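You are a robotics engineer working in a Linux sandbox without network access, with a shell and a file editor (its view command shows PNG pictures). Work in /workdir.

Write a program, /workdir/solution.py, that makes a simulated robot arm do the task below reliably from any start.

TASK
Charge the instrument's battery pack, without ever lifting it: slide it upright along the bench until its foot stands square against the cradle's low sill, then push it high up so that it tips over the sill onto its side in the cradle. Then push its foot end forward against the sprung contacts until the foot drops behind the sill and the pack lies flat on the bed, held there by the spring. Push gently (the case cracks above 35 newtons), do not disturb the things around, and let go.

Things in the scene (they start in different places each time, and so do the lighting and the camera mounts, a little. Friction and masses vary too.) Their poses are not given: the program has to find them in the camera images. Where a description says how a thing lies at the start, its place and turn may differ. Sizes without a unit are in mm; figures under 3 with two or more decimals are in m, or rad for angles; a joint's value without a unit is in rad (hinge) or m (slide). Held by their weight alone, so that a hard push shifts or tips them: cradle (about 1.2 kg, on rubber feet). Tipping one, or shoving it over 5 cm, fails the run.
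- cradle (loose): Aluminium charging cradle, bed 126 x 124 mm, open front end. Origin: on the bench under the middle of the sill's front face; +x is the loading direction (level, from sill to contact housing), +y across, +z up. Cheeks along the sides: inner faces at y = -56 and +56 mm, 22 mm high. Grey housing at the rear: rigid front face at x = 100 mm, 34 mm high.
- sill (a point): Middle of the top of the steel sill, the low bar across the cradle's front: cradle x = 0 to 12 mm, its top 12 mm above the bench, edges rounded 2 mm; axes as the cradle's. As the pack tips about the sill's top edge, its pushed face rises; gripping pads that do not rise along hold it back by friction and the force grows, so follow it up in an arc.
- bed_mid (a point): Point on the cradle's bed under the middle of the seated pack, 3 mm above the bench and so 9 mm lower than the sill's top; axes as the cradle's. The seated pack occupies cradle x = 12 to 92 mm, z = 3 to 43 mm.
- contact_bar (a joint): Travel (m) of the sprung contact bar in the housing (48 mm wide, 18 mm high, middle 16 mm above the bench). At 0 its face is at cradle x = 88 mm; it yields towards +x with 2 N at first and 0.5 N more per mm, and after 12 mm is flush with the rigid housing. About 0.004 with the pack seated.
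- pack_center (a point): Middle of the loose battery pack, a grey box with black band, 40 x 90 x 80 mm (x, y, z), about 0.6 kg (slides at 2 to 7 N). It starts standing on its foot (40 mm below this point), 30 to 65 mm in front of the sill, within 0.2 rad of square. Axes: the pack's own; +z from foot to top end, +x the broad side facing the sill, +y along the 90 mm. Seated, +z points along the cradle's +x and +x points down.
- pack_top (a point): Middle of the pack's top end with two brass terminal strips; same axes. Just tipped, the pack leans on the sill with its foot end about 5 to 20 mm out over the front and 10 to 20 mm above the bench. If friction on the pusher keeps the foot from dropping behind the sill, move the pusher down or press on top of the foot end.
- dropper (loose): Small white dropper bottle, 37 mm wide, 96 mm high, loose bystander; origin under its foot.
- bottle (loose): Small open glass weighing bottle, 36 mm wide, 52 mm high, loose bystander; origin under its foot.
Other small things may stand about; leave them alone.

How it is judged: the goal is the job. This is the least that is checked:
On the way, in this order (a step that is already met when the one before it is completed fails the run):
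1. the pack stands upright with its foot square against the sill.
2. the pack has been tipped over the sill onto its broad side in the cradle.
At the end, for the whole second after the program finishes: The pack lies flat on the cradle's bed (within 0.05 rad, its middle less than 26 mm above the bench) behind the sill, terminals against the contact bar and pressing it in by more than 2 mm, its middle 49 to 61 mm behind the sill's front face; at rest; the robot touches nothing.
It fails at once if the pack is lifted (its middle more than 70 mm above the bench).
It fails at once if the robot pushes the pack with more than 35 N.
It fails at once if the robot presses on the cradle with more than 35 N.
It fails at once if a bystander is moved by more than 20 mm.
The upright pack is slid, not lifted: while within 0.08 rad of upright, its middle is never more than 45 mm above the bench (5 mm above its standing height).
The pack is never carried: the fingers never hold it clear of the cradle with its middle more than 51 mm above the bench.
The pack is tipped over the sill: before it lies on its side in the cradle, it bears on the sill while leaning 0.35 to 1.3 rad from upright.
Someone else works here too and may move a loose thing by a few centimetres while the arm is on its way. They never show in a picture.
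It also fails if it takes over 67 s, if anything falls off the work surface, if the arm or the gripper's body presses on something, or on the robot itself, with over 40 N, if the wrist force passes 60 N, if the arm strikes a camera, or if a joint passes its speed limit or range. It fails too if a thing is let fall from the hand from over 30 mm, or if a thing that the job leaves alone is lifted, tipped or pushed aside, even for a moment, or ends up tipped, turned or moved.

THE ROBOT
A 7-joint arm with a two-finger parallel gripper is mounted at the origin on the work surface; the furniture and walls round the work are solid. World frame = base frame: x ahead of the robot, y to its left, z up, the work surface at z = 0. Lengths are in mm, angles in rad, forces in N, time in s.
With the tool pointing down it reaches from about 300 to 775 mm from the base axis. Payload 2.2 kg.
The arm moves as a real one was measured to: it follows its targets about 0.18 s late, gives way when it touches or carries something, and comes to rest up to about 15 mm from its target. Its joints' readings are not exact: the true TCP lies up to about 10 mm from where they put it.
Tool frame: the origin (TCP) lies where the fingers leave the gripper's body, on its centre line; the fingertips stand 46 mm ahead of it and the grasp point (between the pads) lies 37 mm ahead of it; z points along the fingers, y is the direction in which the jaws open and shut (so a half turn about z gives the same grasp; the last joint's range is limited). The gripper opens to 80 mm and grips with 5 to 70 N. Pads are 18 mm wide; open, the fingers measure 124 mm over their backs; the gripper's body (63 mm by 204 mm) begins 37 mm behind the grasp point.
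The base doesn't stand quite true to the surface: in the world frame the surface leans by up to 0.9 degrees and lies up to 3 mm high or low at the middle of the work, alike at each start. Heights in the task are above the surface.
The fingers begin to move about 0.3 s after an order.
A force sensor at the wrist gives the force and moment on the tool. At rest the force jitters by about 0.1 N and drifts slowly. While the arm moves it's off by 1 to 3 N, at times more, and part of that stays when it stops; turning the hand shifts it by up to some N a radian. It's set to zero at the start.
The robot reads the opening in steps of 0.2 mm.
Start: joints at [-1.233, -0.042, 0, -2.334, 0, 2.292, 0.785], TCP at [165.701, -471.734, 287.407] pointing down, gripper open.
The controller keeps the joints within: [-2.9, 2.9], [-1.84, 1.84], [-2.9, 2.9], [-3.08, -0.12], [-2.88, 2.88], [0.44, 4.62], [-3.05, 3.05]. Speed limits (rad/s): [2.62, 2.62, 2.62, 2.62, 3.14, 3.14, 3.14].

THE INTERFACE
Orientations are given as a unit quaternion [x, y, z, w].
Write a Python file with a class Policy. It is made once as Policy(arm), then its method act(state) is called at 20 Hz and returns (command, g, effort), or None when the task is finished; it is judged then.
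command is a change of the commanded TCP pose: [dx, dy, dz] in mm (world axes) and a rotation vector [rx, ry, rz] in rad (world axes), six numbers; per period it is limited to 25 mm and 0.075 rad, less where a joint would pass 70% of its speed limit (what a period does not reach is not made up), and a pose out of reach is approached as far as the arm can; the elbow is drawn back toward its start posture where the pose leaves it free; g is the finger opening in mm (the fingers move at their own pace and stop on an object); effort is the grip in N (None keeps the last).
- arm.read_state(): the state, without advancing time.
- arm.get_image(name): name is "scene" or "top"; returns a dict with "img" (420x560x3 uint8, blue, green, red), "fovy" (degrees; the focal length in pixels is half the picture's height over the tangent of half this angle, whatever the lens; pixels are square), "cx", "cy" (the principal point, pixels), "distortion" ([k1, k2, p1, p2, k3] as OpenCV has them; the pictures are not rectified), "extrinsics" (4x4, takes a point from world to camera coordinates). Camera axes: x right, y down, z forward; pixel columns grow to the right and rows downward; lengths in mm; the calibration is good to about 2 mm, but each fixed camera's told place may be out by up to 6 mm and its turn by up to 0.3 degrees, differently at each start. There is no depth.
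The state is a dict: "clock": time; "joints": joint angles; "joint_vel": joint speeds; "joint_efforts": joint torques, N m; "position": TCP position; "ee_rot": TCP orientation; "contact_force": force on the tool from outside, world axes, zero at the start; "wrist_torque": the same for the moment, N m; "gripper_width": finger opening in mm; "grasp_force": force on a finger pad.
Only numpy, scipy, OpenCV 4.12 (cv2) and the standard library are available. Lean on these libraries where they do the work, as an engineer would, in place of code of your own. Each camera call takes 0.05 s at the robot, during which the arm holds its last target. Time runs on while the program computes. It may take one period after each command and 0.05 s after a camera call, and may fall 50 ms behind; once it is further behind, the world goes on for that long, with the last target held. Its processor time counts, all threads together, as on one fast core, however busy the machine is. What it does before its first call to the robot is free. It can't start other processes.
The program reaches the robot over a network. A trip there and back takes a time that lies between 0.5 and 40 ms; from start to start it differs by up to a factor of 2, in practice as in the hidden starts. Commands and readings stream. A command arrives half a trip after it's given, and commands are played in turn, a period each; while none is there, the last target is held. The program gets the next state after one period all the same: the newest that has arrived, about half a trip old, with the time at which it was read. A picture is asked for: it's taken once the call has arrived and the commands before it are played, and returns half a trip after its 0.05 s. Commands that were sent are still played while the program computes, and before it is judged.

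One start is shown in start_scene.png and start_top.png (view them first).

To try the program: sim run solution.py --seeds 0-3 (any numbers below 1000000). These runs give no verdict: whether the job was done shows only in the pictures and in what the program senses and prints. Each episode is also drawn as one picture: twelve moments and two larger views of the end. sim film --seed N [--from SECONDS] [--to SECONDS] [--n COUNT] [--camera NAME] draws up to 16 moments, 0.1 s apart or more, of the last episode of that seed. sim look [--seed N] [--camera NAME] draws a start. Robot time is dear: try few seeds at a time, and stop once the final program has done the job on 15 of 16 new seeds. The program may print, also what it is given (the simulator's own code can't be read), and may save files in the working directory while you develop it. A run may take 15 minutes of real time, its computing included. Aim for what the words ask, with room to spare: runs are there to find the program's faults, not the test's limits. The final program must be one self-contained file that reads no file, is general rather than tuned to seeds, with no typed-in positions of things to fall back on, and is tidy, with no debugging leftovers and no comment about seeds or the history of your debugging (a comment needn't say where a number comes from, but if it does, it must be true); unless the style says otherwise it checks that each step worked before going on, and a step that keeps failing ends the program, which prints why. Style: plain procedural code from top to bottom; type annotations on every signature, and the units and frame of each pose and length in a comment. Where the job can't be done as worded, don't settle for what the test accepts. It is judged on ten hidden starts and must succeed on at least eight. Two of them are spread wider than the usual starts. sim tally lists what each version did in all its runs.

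View /workdir/start_scene.png

View /workdir/start_top.png

```bash
cd /workdir; ls -la; sim --help; sim run --help; sim look --help; sim film --help; nproc; python3 -c "import scipy,cv2,numpy;print(scipy.__version__,cv2.__version__,numpy.__version__)"; python3 -c "import matplotlib"
```

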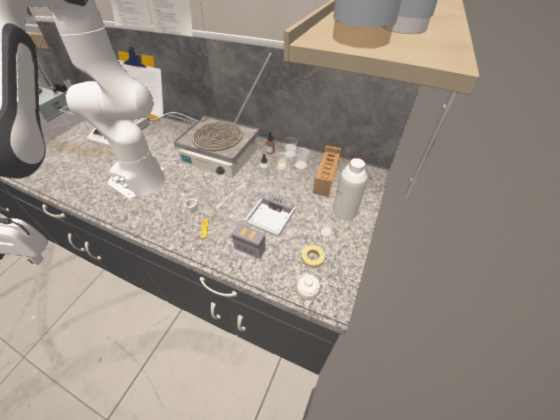

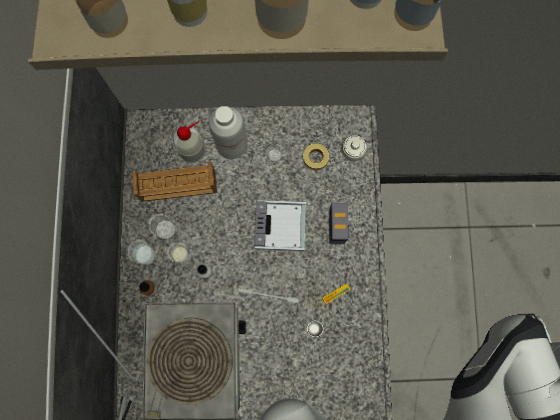

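```text
total 688
drwxr-xr-x  3 agent agent   4096 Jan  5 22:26 .
drwxr-xr-x 23 root  root    4096 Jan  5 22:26 ..
drwxr-xr-x  2 agent agent   4096 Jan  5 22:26 pics
-rw-r--r--  1 agent agent 281798 Jan  1  1970 start_scene.png
-rw-r--r--  1 agent agent 406464 Jan  1  1970 start_top.png
usage: sim [-h] {run,look,film,tally} ...

positional arguments:
  {run,look,film,tally}

options:
  -h, --help            show this help message and exit
usage: sim run [-h] [--seeds SEEDS] [--film] program

positional arguments:
  program

options:
  -h, --help     show this help message and exit
  --seeds SEEDS
  --film
usage: sim look [-h] [--seed SEED] [--camera CAMERA]

options:
  -h, --help       show this help message and exit
  --seed SEED
  --camera CAMERA
usage: sim film [-h] [--seed SEED] [--from START] [--to STOP] [--n N]
                [--camera CAMERA]

options:
  -h, --help       show this help message and exit
  --seed SEED
  --from START
  --to STOP
  --n N
  --camera CAMERA
4
1.16.1 4.12.0 2.3.5
Traceback (most recent call last):
  File "<string>", line 1, in <module>
    import matplotlib
ModuleNotFoundError: No module named 'matplotlib'
```

```bash
cd /workdir; ls pics; sim look --seed 1; sim look --seed 2 --camera top; ls pics; sim tally
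python3 -c "
import cv2,numpy as np
a=cv2.imread('start_top.png')[170:290,240:370];b=cv2.imread('start_scene.png')[165:285,200:330]
cv2.imwrite('z.png',cv2.resize(np.hstack([a,b]),None,fx=6,fy=6,interpolation=cv2.INTER_CUBIC))"
```

View /workdir/z.png

```text
picture: /workdir/pics/look_1.png
picture: /workdir/pics/look_2.png
look_1.png
look_2.png
no runs yet
```

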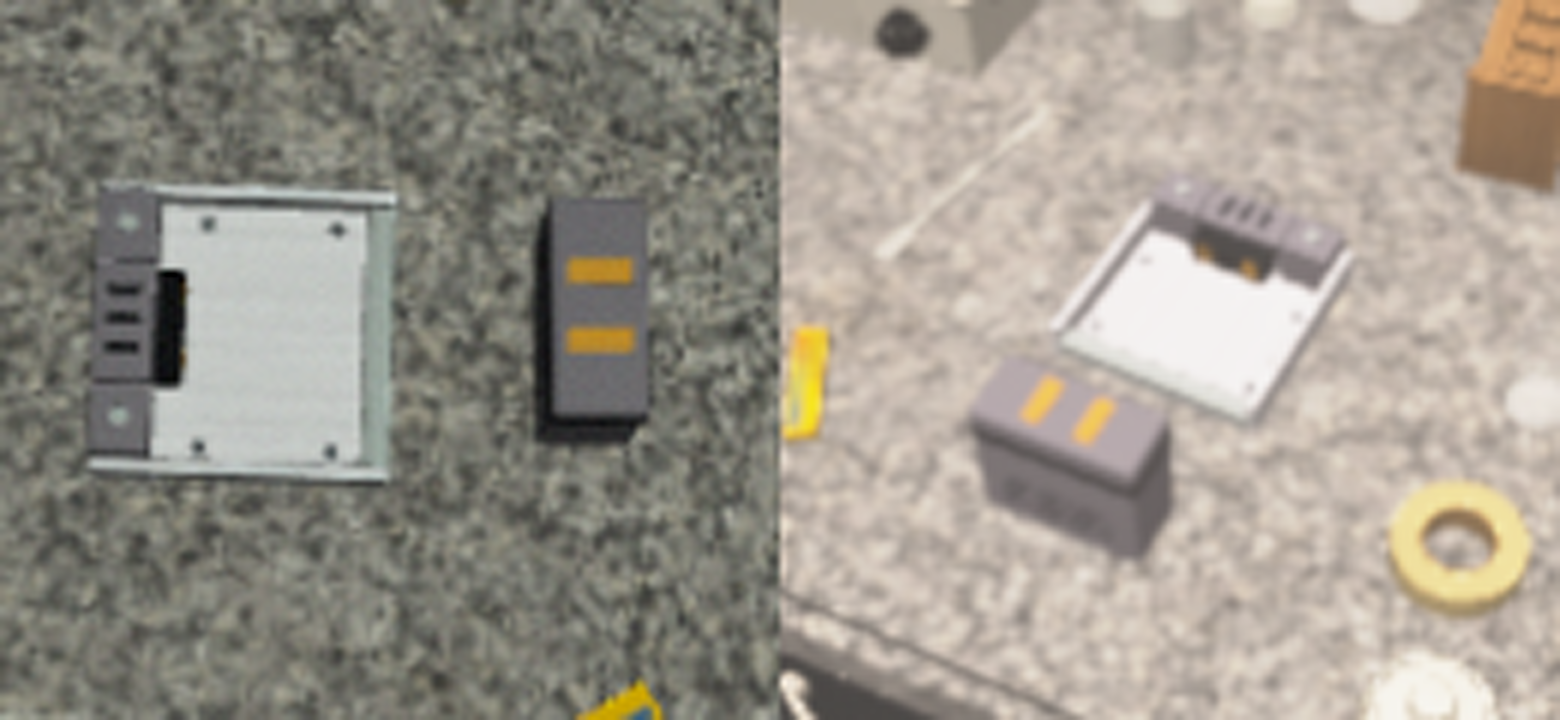

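View /workdir/pics/look_1.png

View /workdir/pics/look_2.png

```bash
cd /workdir; ls -la . pics; sim tally
```

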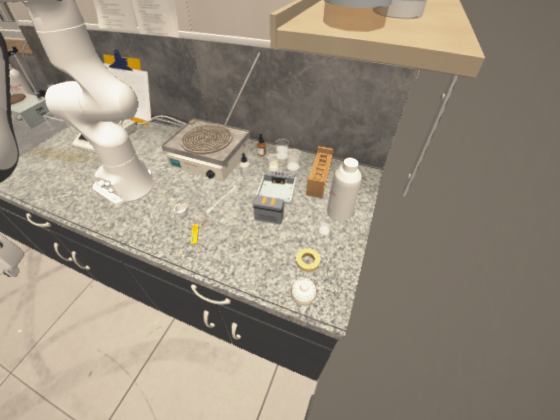

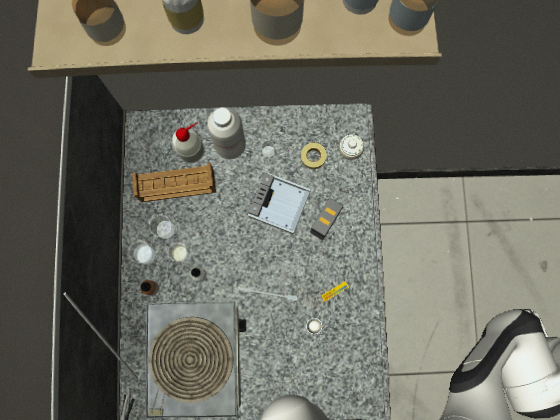

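```text
.:
total 1836
drwxr-xr-x  3 agent agent    4096 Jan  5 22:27 .
drwxr-xr-x 23 root  root     4096 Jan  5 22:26 ..
drwxr-xr-x  2 agent agent    4096 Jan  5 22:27 pics
-rw-r--r--  1 agent agent  281798 Jan  1  1970 start_scene.png
-rw-r--r--  1 agent agent  406464 Jan  1  1970 start_top.png
-rw-r--r--  1 agent agent 1172000 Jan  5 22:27 z.png

pics:
total 704
drwxr-xr-x 2 agent agent   4096 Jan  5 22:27 .
drwxr-xr-x 3 agent agent   4096 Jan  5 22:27 ..
-rw-r--r-- 1 agent agent 289273 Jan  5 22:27 look_1.png
-rw-r--r-- 1 agent agent 420244 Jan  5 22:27 look_2.png
no runs yet
```

```bash
cd /workdir; mkdir -p data; cat > grab.py <<'E'
import numpy as np, pickle, os
class Policy:
    def __init__(self, arm):
        self.arm=arm
    def act(self, s):
        d={n:self.arm.get_image(n) for n in ("top","scene")}
        d['state']=s
        k=int(abs(d['top']['extrinsics'][0][3])*1e4)%1000000
        pickle.dump(d,open(f'/workdir/data/g_{k}.pkl','wb'))
        print(k)
        return None
E
time sim run grab.py --seeds 0-11; ls data pics
```

```text
seed 0: ran (1.42 s)
  peaks (forces smoothed over 0.04 s; joint_speed as a share of its limit): {'wrist_N': 0.06, 'joint_speed': 0.0}
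  printed:
    494480
seed 1: ran (1.42 s)
  peaks (forces smoothed over 0.04 s; joint_speed as a share of its limit): {'wrist_N': 0.06, 'joint_speed': 0.0}
  printed:
    435566
seed 2: ran (1.42 s)
  peaks (forces smoothed over 0.04 s; joint_speed as a share of its limit): {'wrist_N': 0.06, 'joint_speed': 0.0}
  printed:
    547515
seed 3: ran (1.42 s)
  peaks (forces smoothed over 0.04 s; joint_speed as a share of its limit): {'wrist_N': 0.06, 'joint_speed': 0.0}
  printed:
    453324
seed 4: ran (1.42 s)
  peaks (forces smoothed over 0.04 s; joint_speed as a share of its limit): {'wrist_N': 0.06, 'joint_speed': 0.0}
  printed:
    724483
seed 5: ran (1.42 s)
  peaks (forces smoothed over 0.04 s; joint_speed as a share of its limit): {'wrist_N': 0.06, 'joint_speed': 0.0}
  printed:
    561860
seed 6: ran (1.42 s)
  peaks (forces smoothed over 0.04 s; joint_speed as a share of its limit): {'wrist_N': 0.06, 'joint_speed': 0.0}
  printed:
    176679
seed 7: ran (1.42 s)
  peaks (forces smoothed over 0.04 s; joint_speed as a share of its limit): {'wrist_N': 0.06, 'joint_speed': 0.0}
  printed:
    210899
seed 8: ran (1.42 s)
  peaks (forces smoothed over 0.04 s; joint_speed as a share of its limit): {'wrist_N': 0.06, 'joint_speed': 0.0}
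  printed:
    795610
seed 9: ran (1.42 s)
  peaks (forces smoothed over 0.04 s; joint_speed as a share of its limit): {'wrist_N': 0.06, 'joint_speed': 0.0}
  printed:
    109819
seed 10: ran (1.42 s)
  peaks (forces smoothed over 0.04 s; joint_speed as a share of its limit): {'wrist_N': 0.06, 'joint_speed': 0.0}
  printed:
    329468
seed 11: ran (1.42 s)
  peaks (forces smoothed over 0.04 s; joint_speed as a share of its limit): {'wrist_N': 0.06, 'joint_speed': 0.0}
  printed:
    319584
12 run
data:
g_109819.pkl
g_176679.pkl
g_210899.pkl
g_319584.pkl
g_329468.pkl
g_435566.pkl
g_453324.pkl
g_494480.pkl
g_547515.pkl
g_561860.pkl
g_724483.pkl
g_795610.pkl

pics:
look_1.png
look_2.png

real	0m18.413s
user	0m0.046s
sys	0m0.004s
```

```bash
cd /workdir; i=0; for k in 494480 435566 547515 453324 724483 561860 176679 210899 795610 109819 329468 319584; do mv data/g_$k.pkl data/s$i.pkl; i=$((i+1)); done
cat > v1.py <<'E'
import pickle,numpy as np,cv2
np.set_printoptions(precision=3,suppress=True)
T=[];S=[]
for i in range(12):
    d=pickle.load(open(f'data/s{i}.pkl','rb'))
    for n in('top','scene'):
        c=d[n];E=np.array(c['extrinsics'])
        if i<3: print(n,c['fovy'],c['cx'],c['cy'],c['distortion'],-E[:3,:3].T@E[:3,3],E[2,:3])
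    T.append(cv2.resize(d['top']['img'][130:320,170:390],None,fx=2,fy=2,interpolation=cv2.INTER_CUBIC))
    S.append(cv2.resize(d['scene']['img'][120:310,170:390],None,fx=2,fy=2,interpolation=cv2.INTER_CUBIC))
print(d['state'])
cv2.imwrite('z.png',np.vstack([np.hstack(T[k:k+4]) for k in(0,4,8)]))
cv2.imwrite('z2.png',np.vstack([np.hstack(S[k:k+4]) for k in(0,4,8)]))
E
python3 v1.py
```

View /workdir/z.png

View /workdir/z2.png

```text
top 42.14326914074051 277.7613076733611 214.3346720687393 [-0.119  0.     0.     0.     0.   ] [ 274.827   53.559 1363.113] [ 0.203 -0.002 -0.979]
scene 74.0 276.85914460806333 206.13489848349982 [-0.055  0.     0.     0.     0.   ] [ 753.667 -515.803  685.031] [-0.284  0.637 -0.717]
top 42.14326914074051 277.7613076733611 214.3346720687393 [-0.119  0.     0.     0.     0.   ] [ 274.634   42.868 1358.628] [ 0.179 -0.007 -0.984]
scene 74.0 276.85914460806333 206.13489848349982 [-0.055  0.     0.     0.     0.   ] [ 769.819 -497.418  687.811] [-0.252  0.639 -0.727]
top 42.14326914074051 277.7613076733611 214.3346720687393 [-0.119  0.     0.     0.     0.   ] [ 260.707   35.345 1387.403] [ 0.199  0.003 -0.98 ]
scene 74.0 276.85914460806333 206.13489848349982 [-0.055  0.     0.     0.     0.   ] [ 748.943 -516.102  693.591] [-0.265  0.629 -0.731]
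{'clock': 0.0, 'joints': array([-1.233, -0.043,  0.   , -2.338,  0.   ,  2.292,  0.785]), 'joint_vel': array([-0.003, -0.003, -0.   , -0.001, -0.   , -0.002, -0.003]), 'joint_efforts': array([ -0.148, -26.873,  -0.269,  21.107,   0.443,   2.354,   0.001]), 'position': array([ 165.315, -470.623,  286.395]), 'ee_rot': array([ 0.816, -0.578, -0.001, -0.001]), 'contact_force': array([0., 0., 0.]), 'wrist_torque': array([ 0.001, -0.006, -0.004]), 'grasp_force': 0.0, 'gripper_width': 80.608}
```

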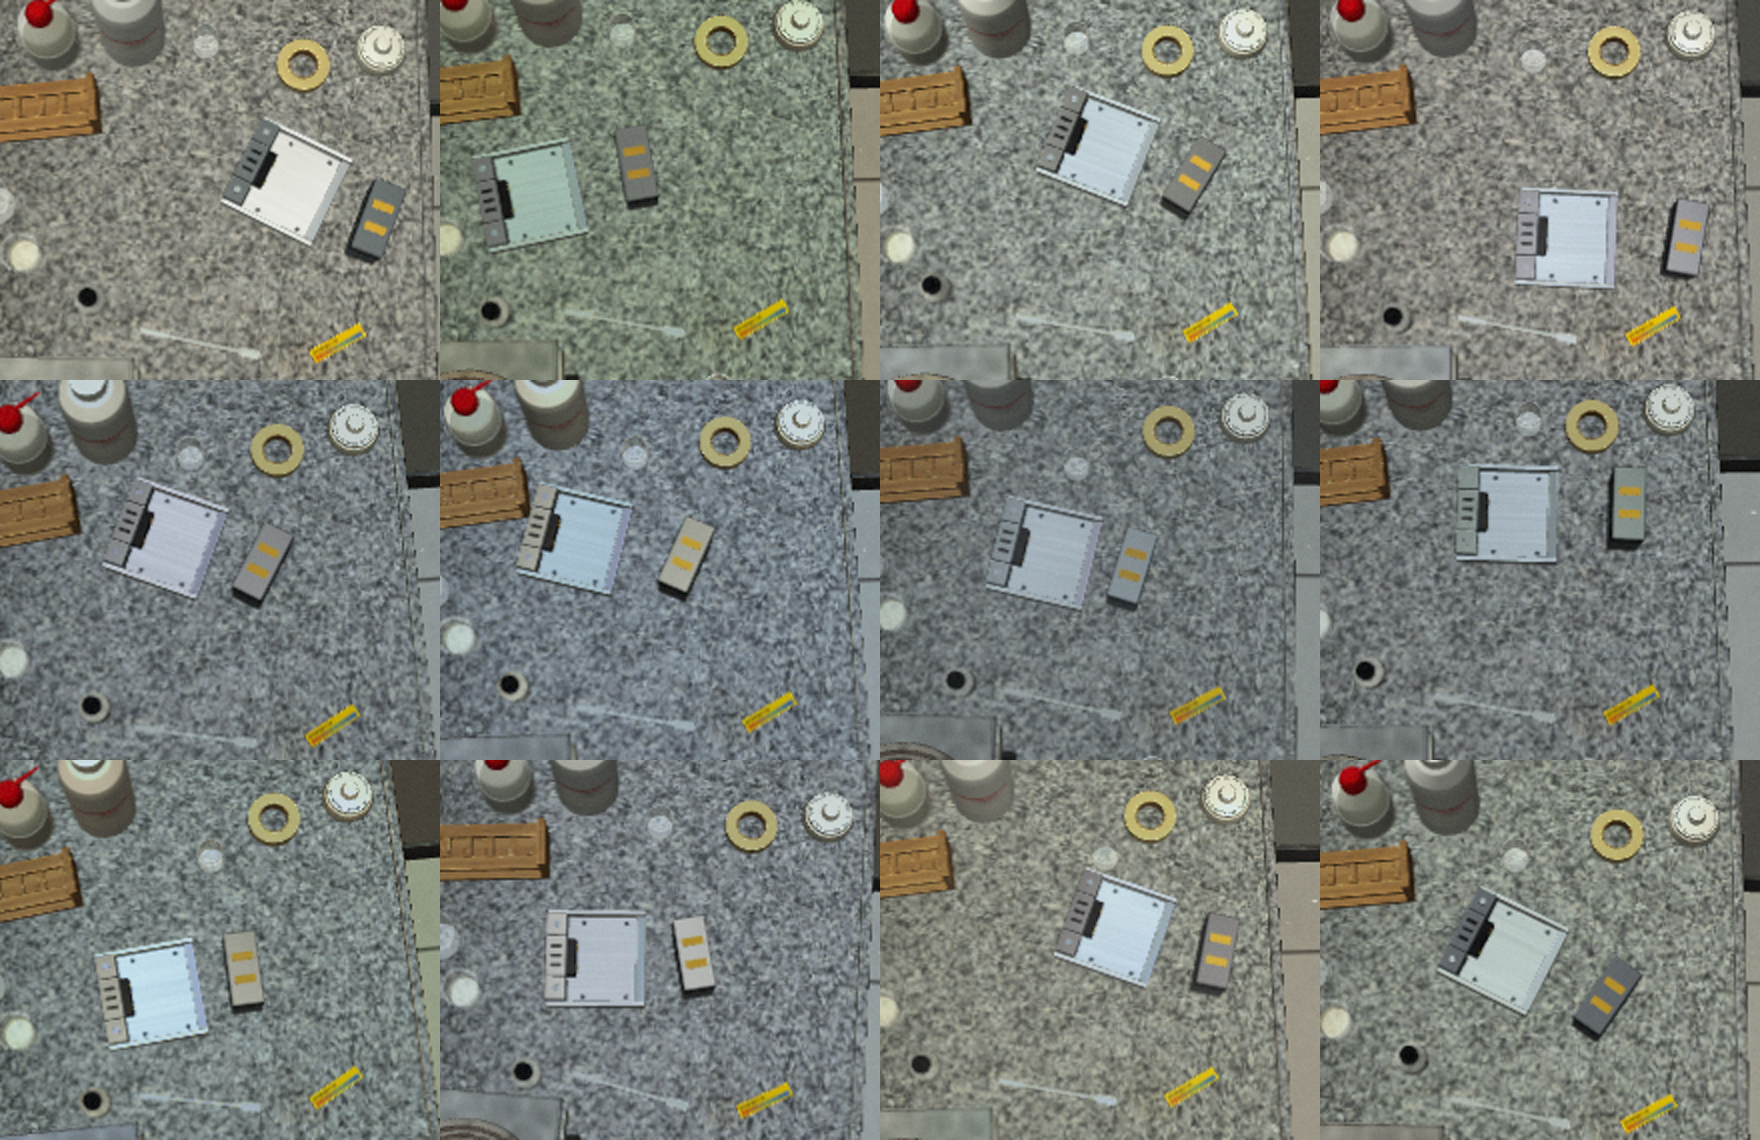

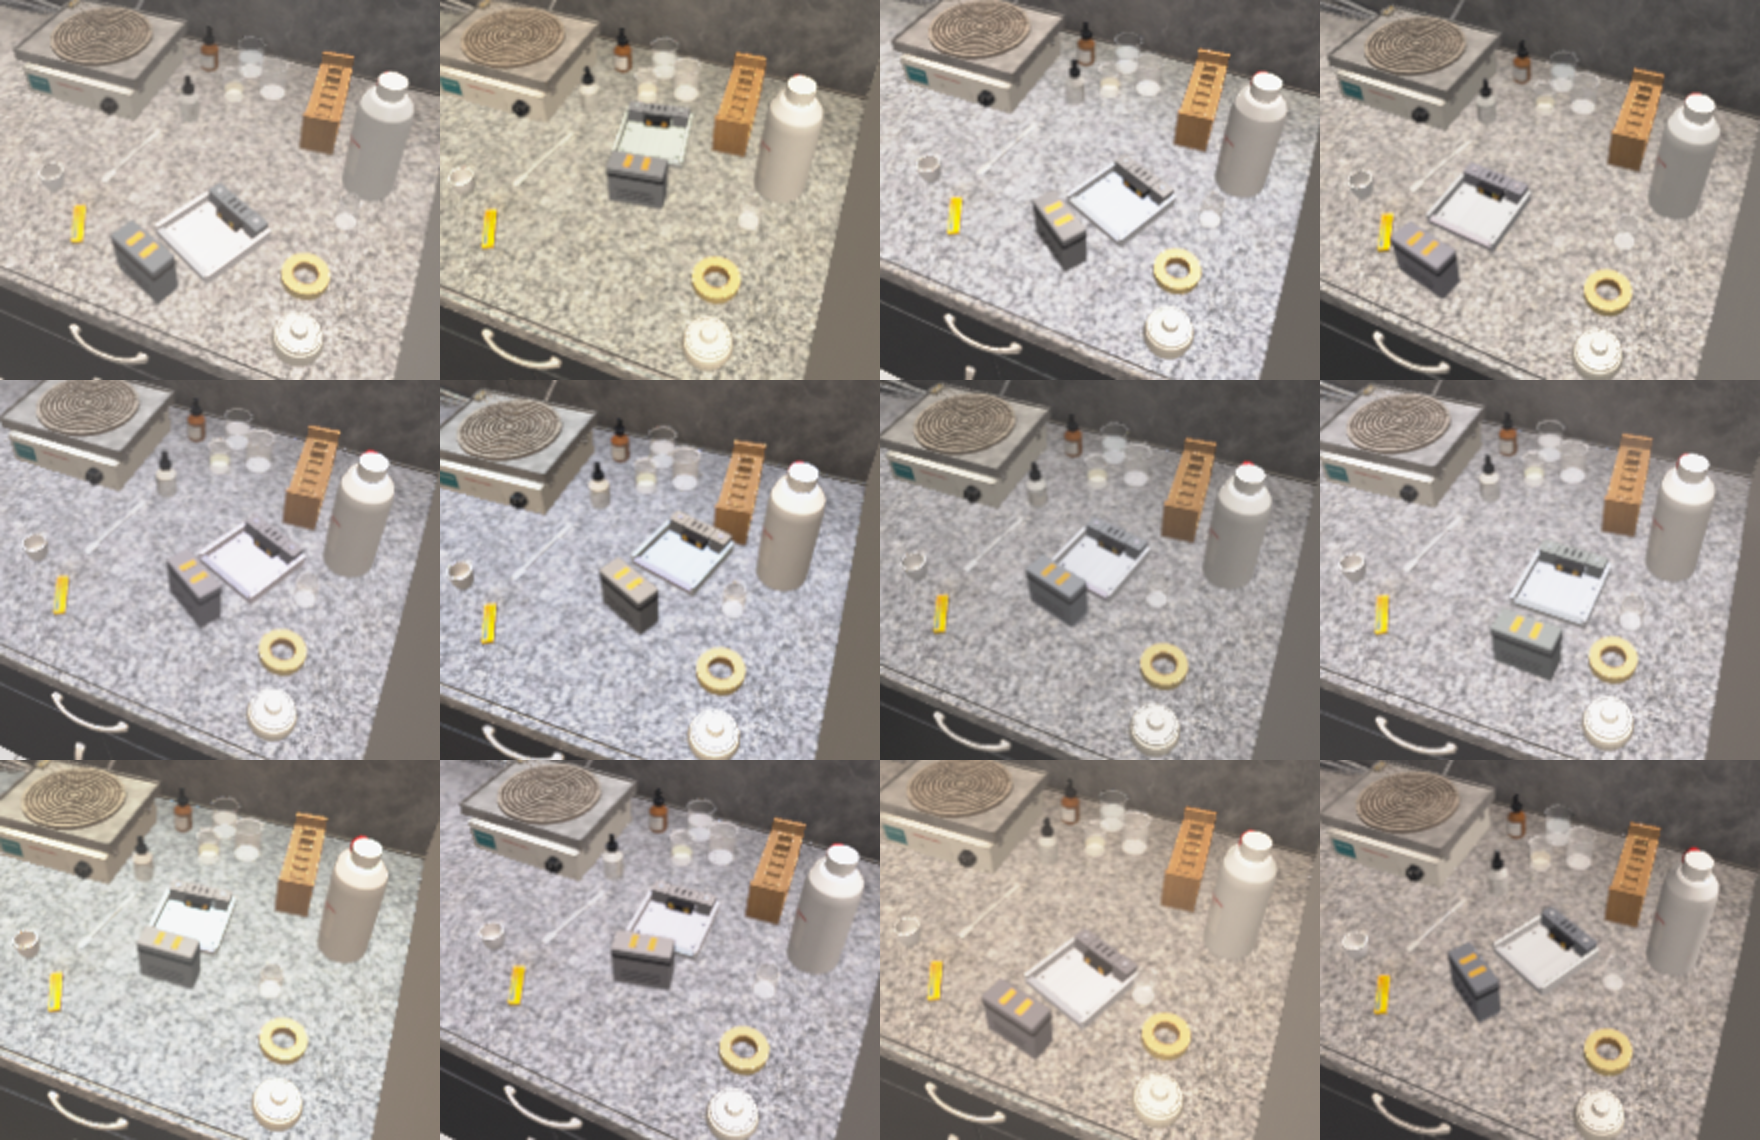

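```bash
cd /workdir; cat > v2.py <<'E'
import pickle,numpy as np,cv2,time
np.set_printoptions(precision=3,suppress=True)
def K(c):
    f=210/np.tan(np.radians(c['fovy'])/2); return np.array([[f,0,c['cx']],[0,f,c['cy']],[0,0,1]])
def ortho(c,pose,z,half,step):
    E=np.array(c['extrinsics']);n=int(2*half/step)+1
    cs,sn=np.cos(pose[2]),np.sin(pose[2])
    u=np.array([cs,sn,0,0]);v=np.array([-sn,cs,0,0]);o=np.array([pose[0],pose[1],z,1])-half*(u+v)
    H=E[:3]@np.c_[u*step,v*step,o]
    m=cv2.initUndistortRectifyMap(K(c),np.array(c['distortion']),np.linalg.inv(H),np.eye(3),(n,n),cv2.CV_32FC1)
    return cv2.remap(c['img'].astype(np.float32),*m,cv2.INTER_CUBIC)
def tmpl(rects,half,step,yaw,bg):
    g=np.arange(-half,half+.1,1.);X,Y=np.meshgrid(g,g);x=X*np.cos(yaw)+Y*np.sin(yaw);y=-X*np.sin(yaw)+Y*np.cos(yaw)
    t=np.full(X.shape,bg,np.float32)
    for a,b,c,d,v in rects:t[(x>a)&(x<b)&(y>c)&(y<d)]=v
    return cv2.GaussianBlur(t,(0,0),1.5)[::step,::step]
def find(im,rects,half,step,bg,yaws):
    best=(-1,)
    for w in yaws:
        r=cv2.matchTemplate(im,tmpl(rects,half,step,w,bg),cv2.TM_CCOEFF_NORMED);_,m,_,p=cv2.minMaxLoc(r)
        if m>best[0]:best=(m,p[0]*step+half,p[1]*step+half,w)
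    return best
A=[];B=[];C=[]
for i in range(12):
    c=pickle.load(open(f'data/s{i}.pkl','rb'))['top']
    im=ortho(c,(550,50,0),15,300,1).mean(2)
    m,x,y,w=find(im,[(-63,37,-62,62,1),(25,37,-24,24,-1.5)],80,1,0,np.arange(.9,2.2,.015));p=(250+x,-250+y,w)
    im=ortho(c,(550,50,0),80,300,1);im=(im[...,2]-im[...,0])/(im.sum(2)+30)
    m2,x,y,w=find(im,[(-14,14,9,19,1),(-14,14,-19,-9,1)],36,1,0,np.arange(.7,2.4,.02));q=(250+x,-250+y,w)
    print(i,round(m,2),np.array(p),round(m2,2),np.array(q))
    A.append(ortho(c,p,3,80,.25));B.append(ortho(c,p,34,80,.25));C.append(ortho(c,q,80,80,.25))
o=[np.mean(a,0) for a in(A,B,C)]
for a in o:
    for k in range(0,641,40): a[k,::8]=(0,0,255);a[::8,k]=(0,0,255)
cv2.imwrite('z.png',np.hstack(o).clip(0,255).astype(np.uint8))
E
python3 v2.py
```

View /workdir/z.png

```text
0 0.88 [542.   -38.     1.11] 0.96 [ 484.  -144.     1.2]
1 0.81 [492.   193.     1.77] 0.98 [517.    58.     1.74]
2 0.82 [572.    34.     1.17] 0.99 [518. -82.   1.]
3 0.83 [448.      2.      1.515] 0.97 [ 439.   -143.      1.38]
4 0.81 [580.     92.      1.155] 0.98 [528.   -23.     1.04]
5 0.75 [567.    139.      1.305] 0.94 [527.    -1.     1.12]
6 0.82 [525.    96.     1.38] 0.97 [499.  -14.    1.3]
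7 0.77 [577.     49.      1.545] 0.98 [573.  -97.    1.5]
8 0.86 [476.   116.     1.65] 0.96 [485.    -2.     1.58]
9 0.73 [504.   128.     1.65] 0.97 [508.     5.     1.82]
10 0.86 [542.     -8.      1.215] 0.98 [ 497.   -130.      1.34]
11 0.83 [528.     81.      1.125] 0.97 [462.   -45.     0.96]
```

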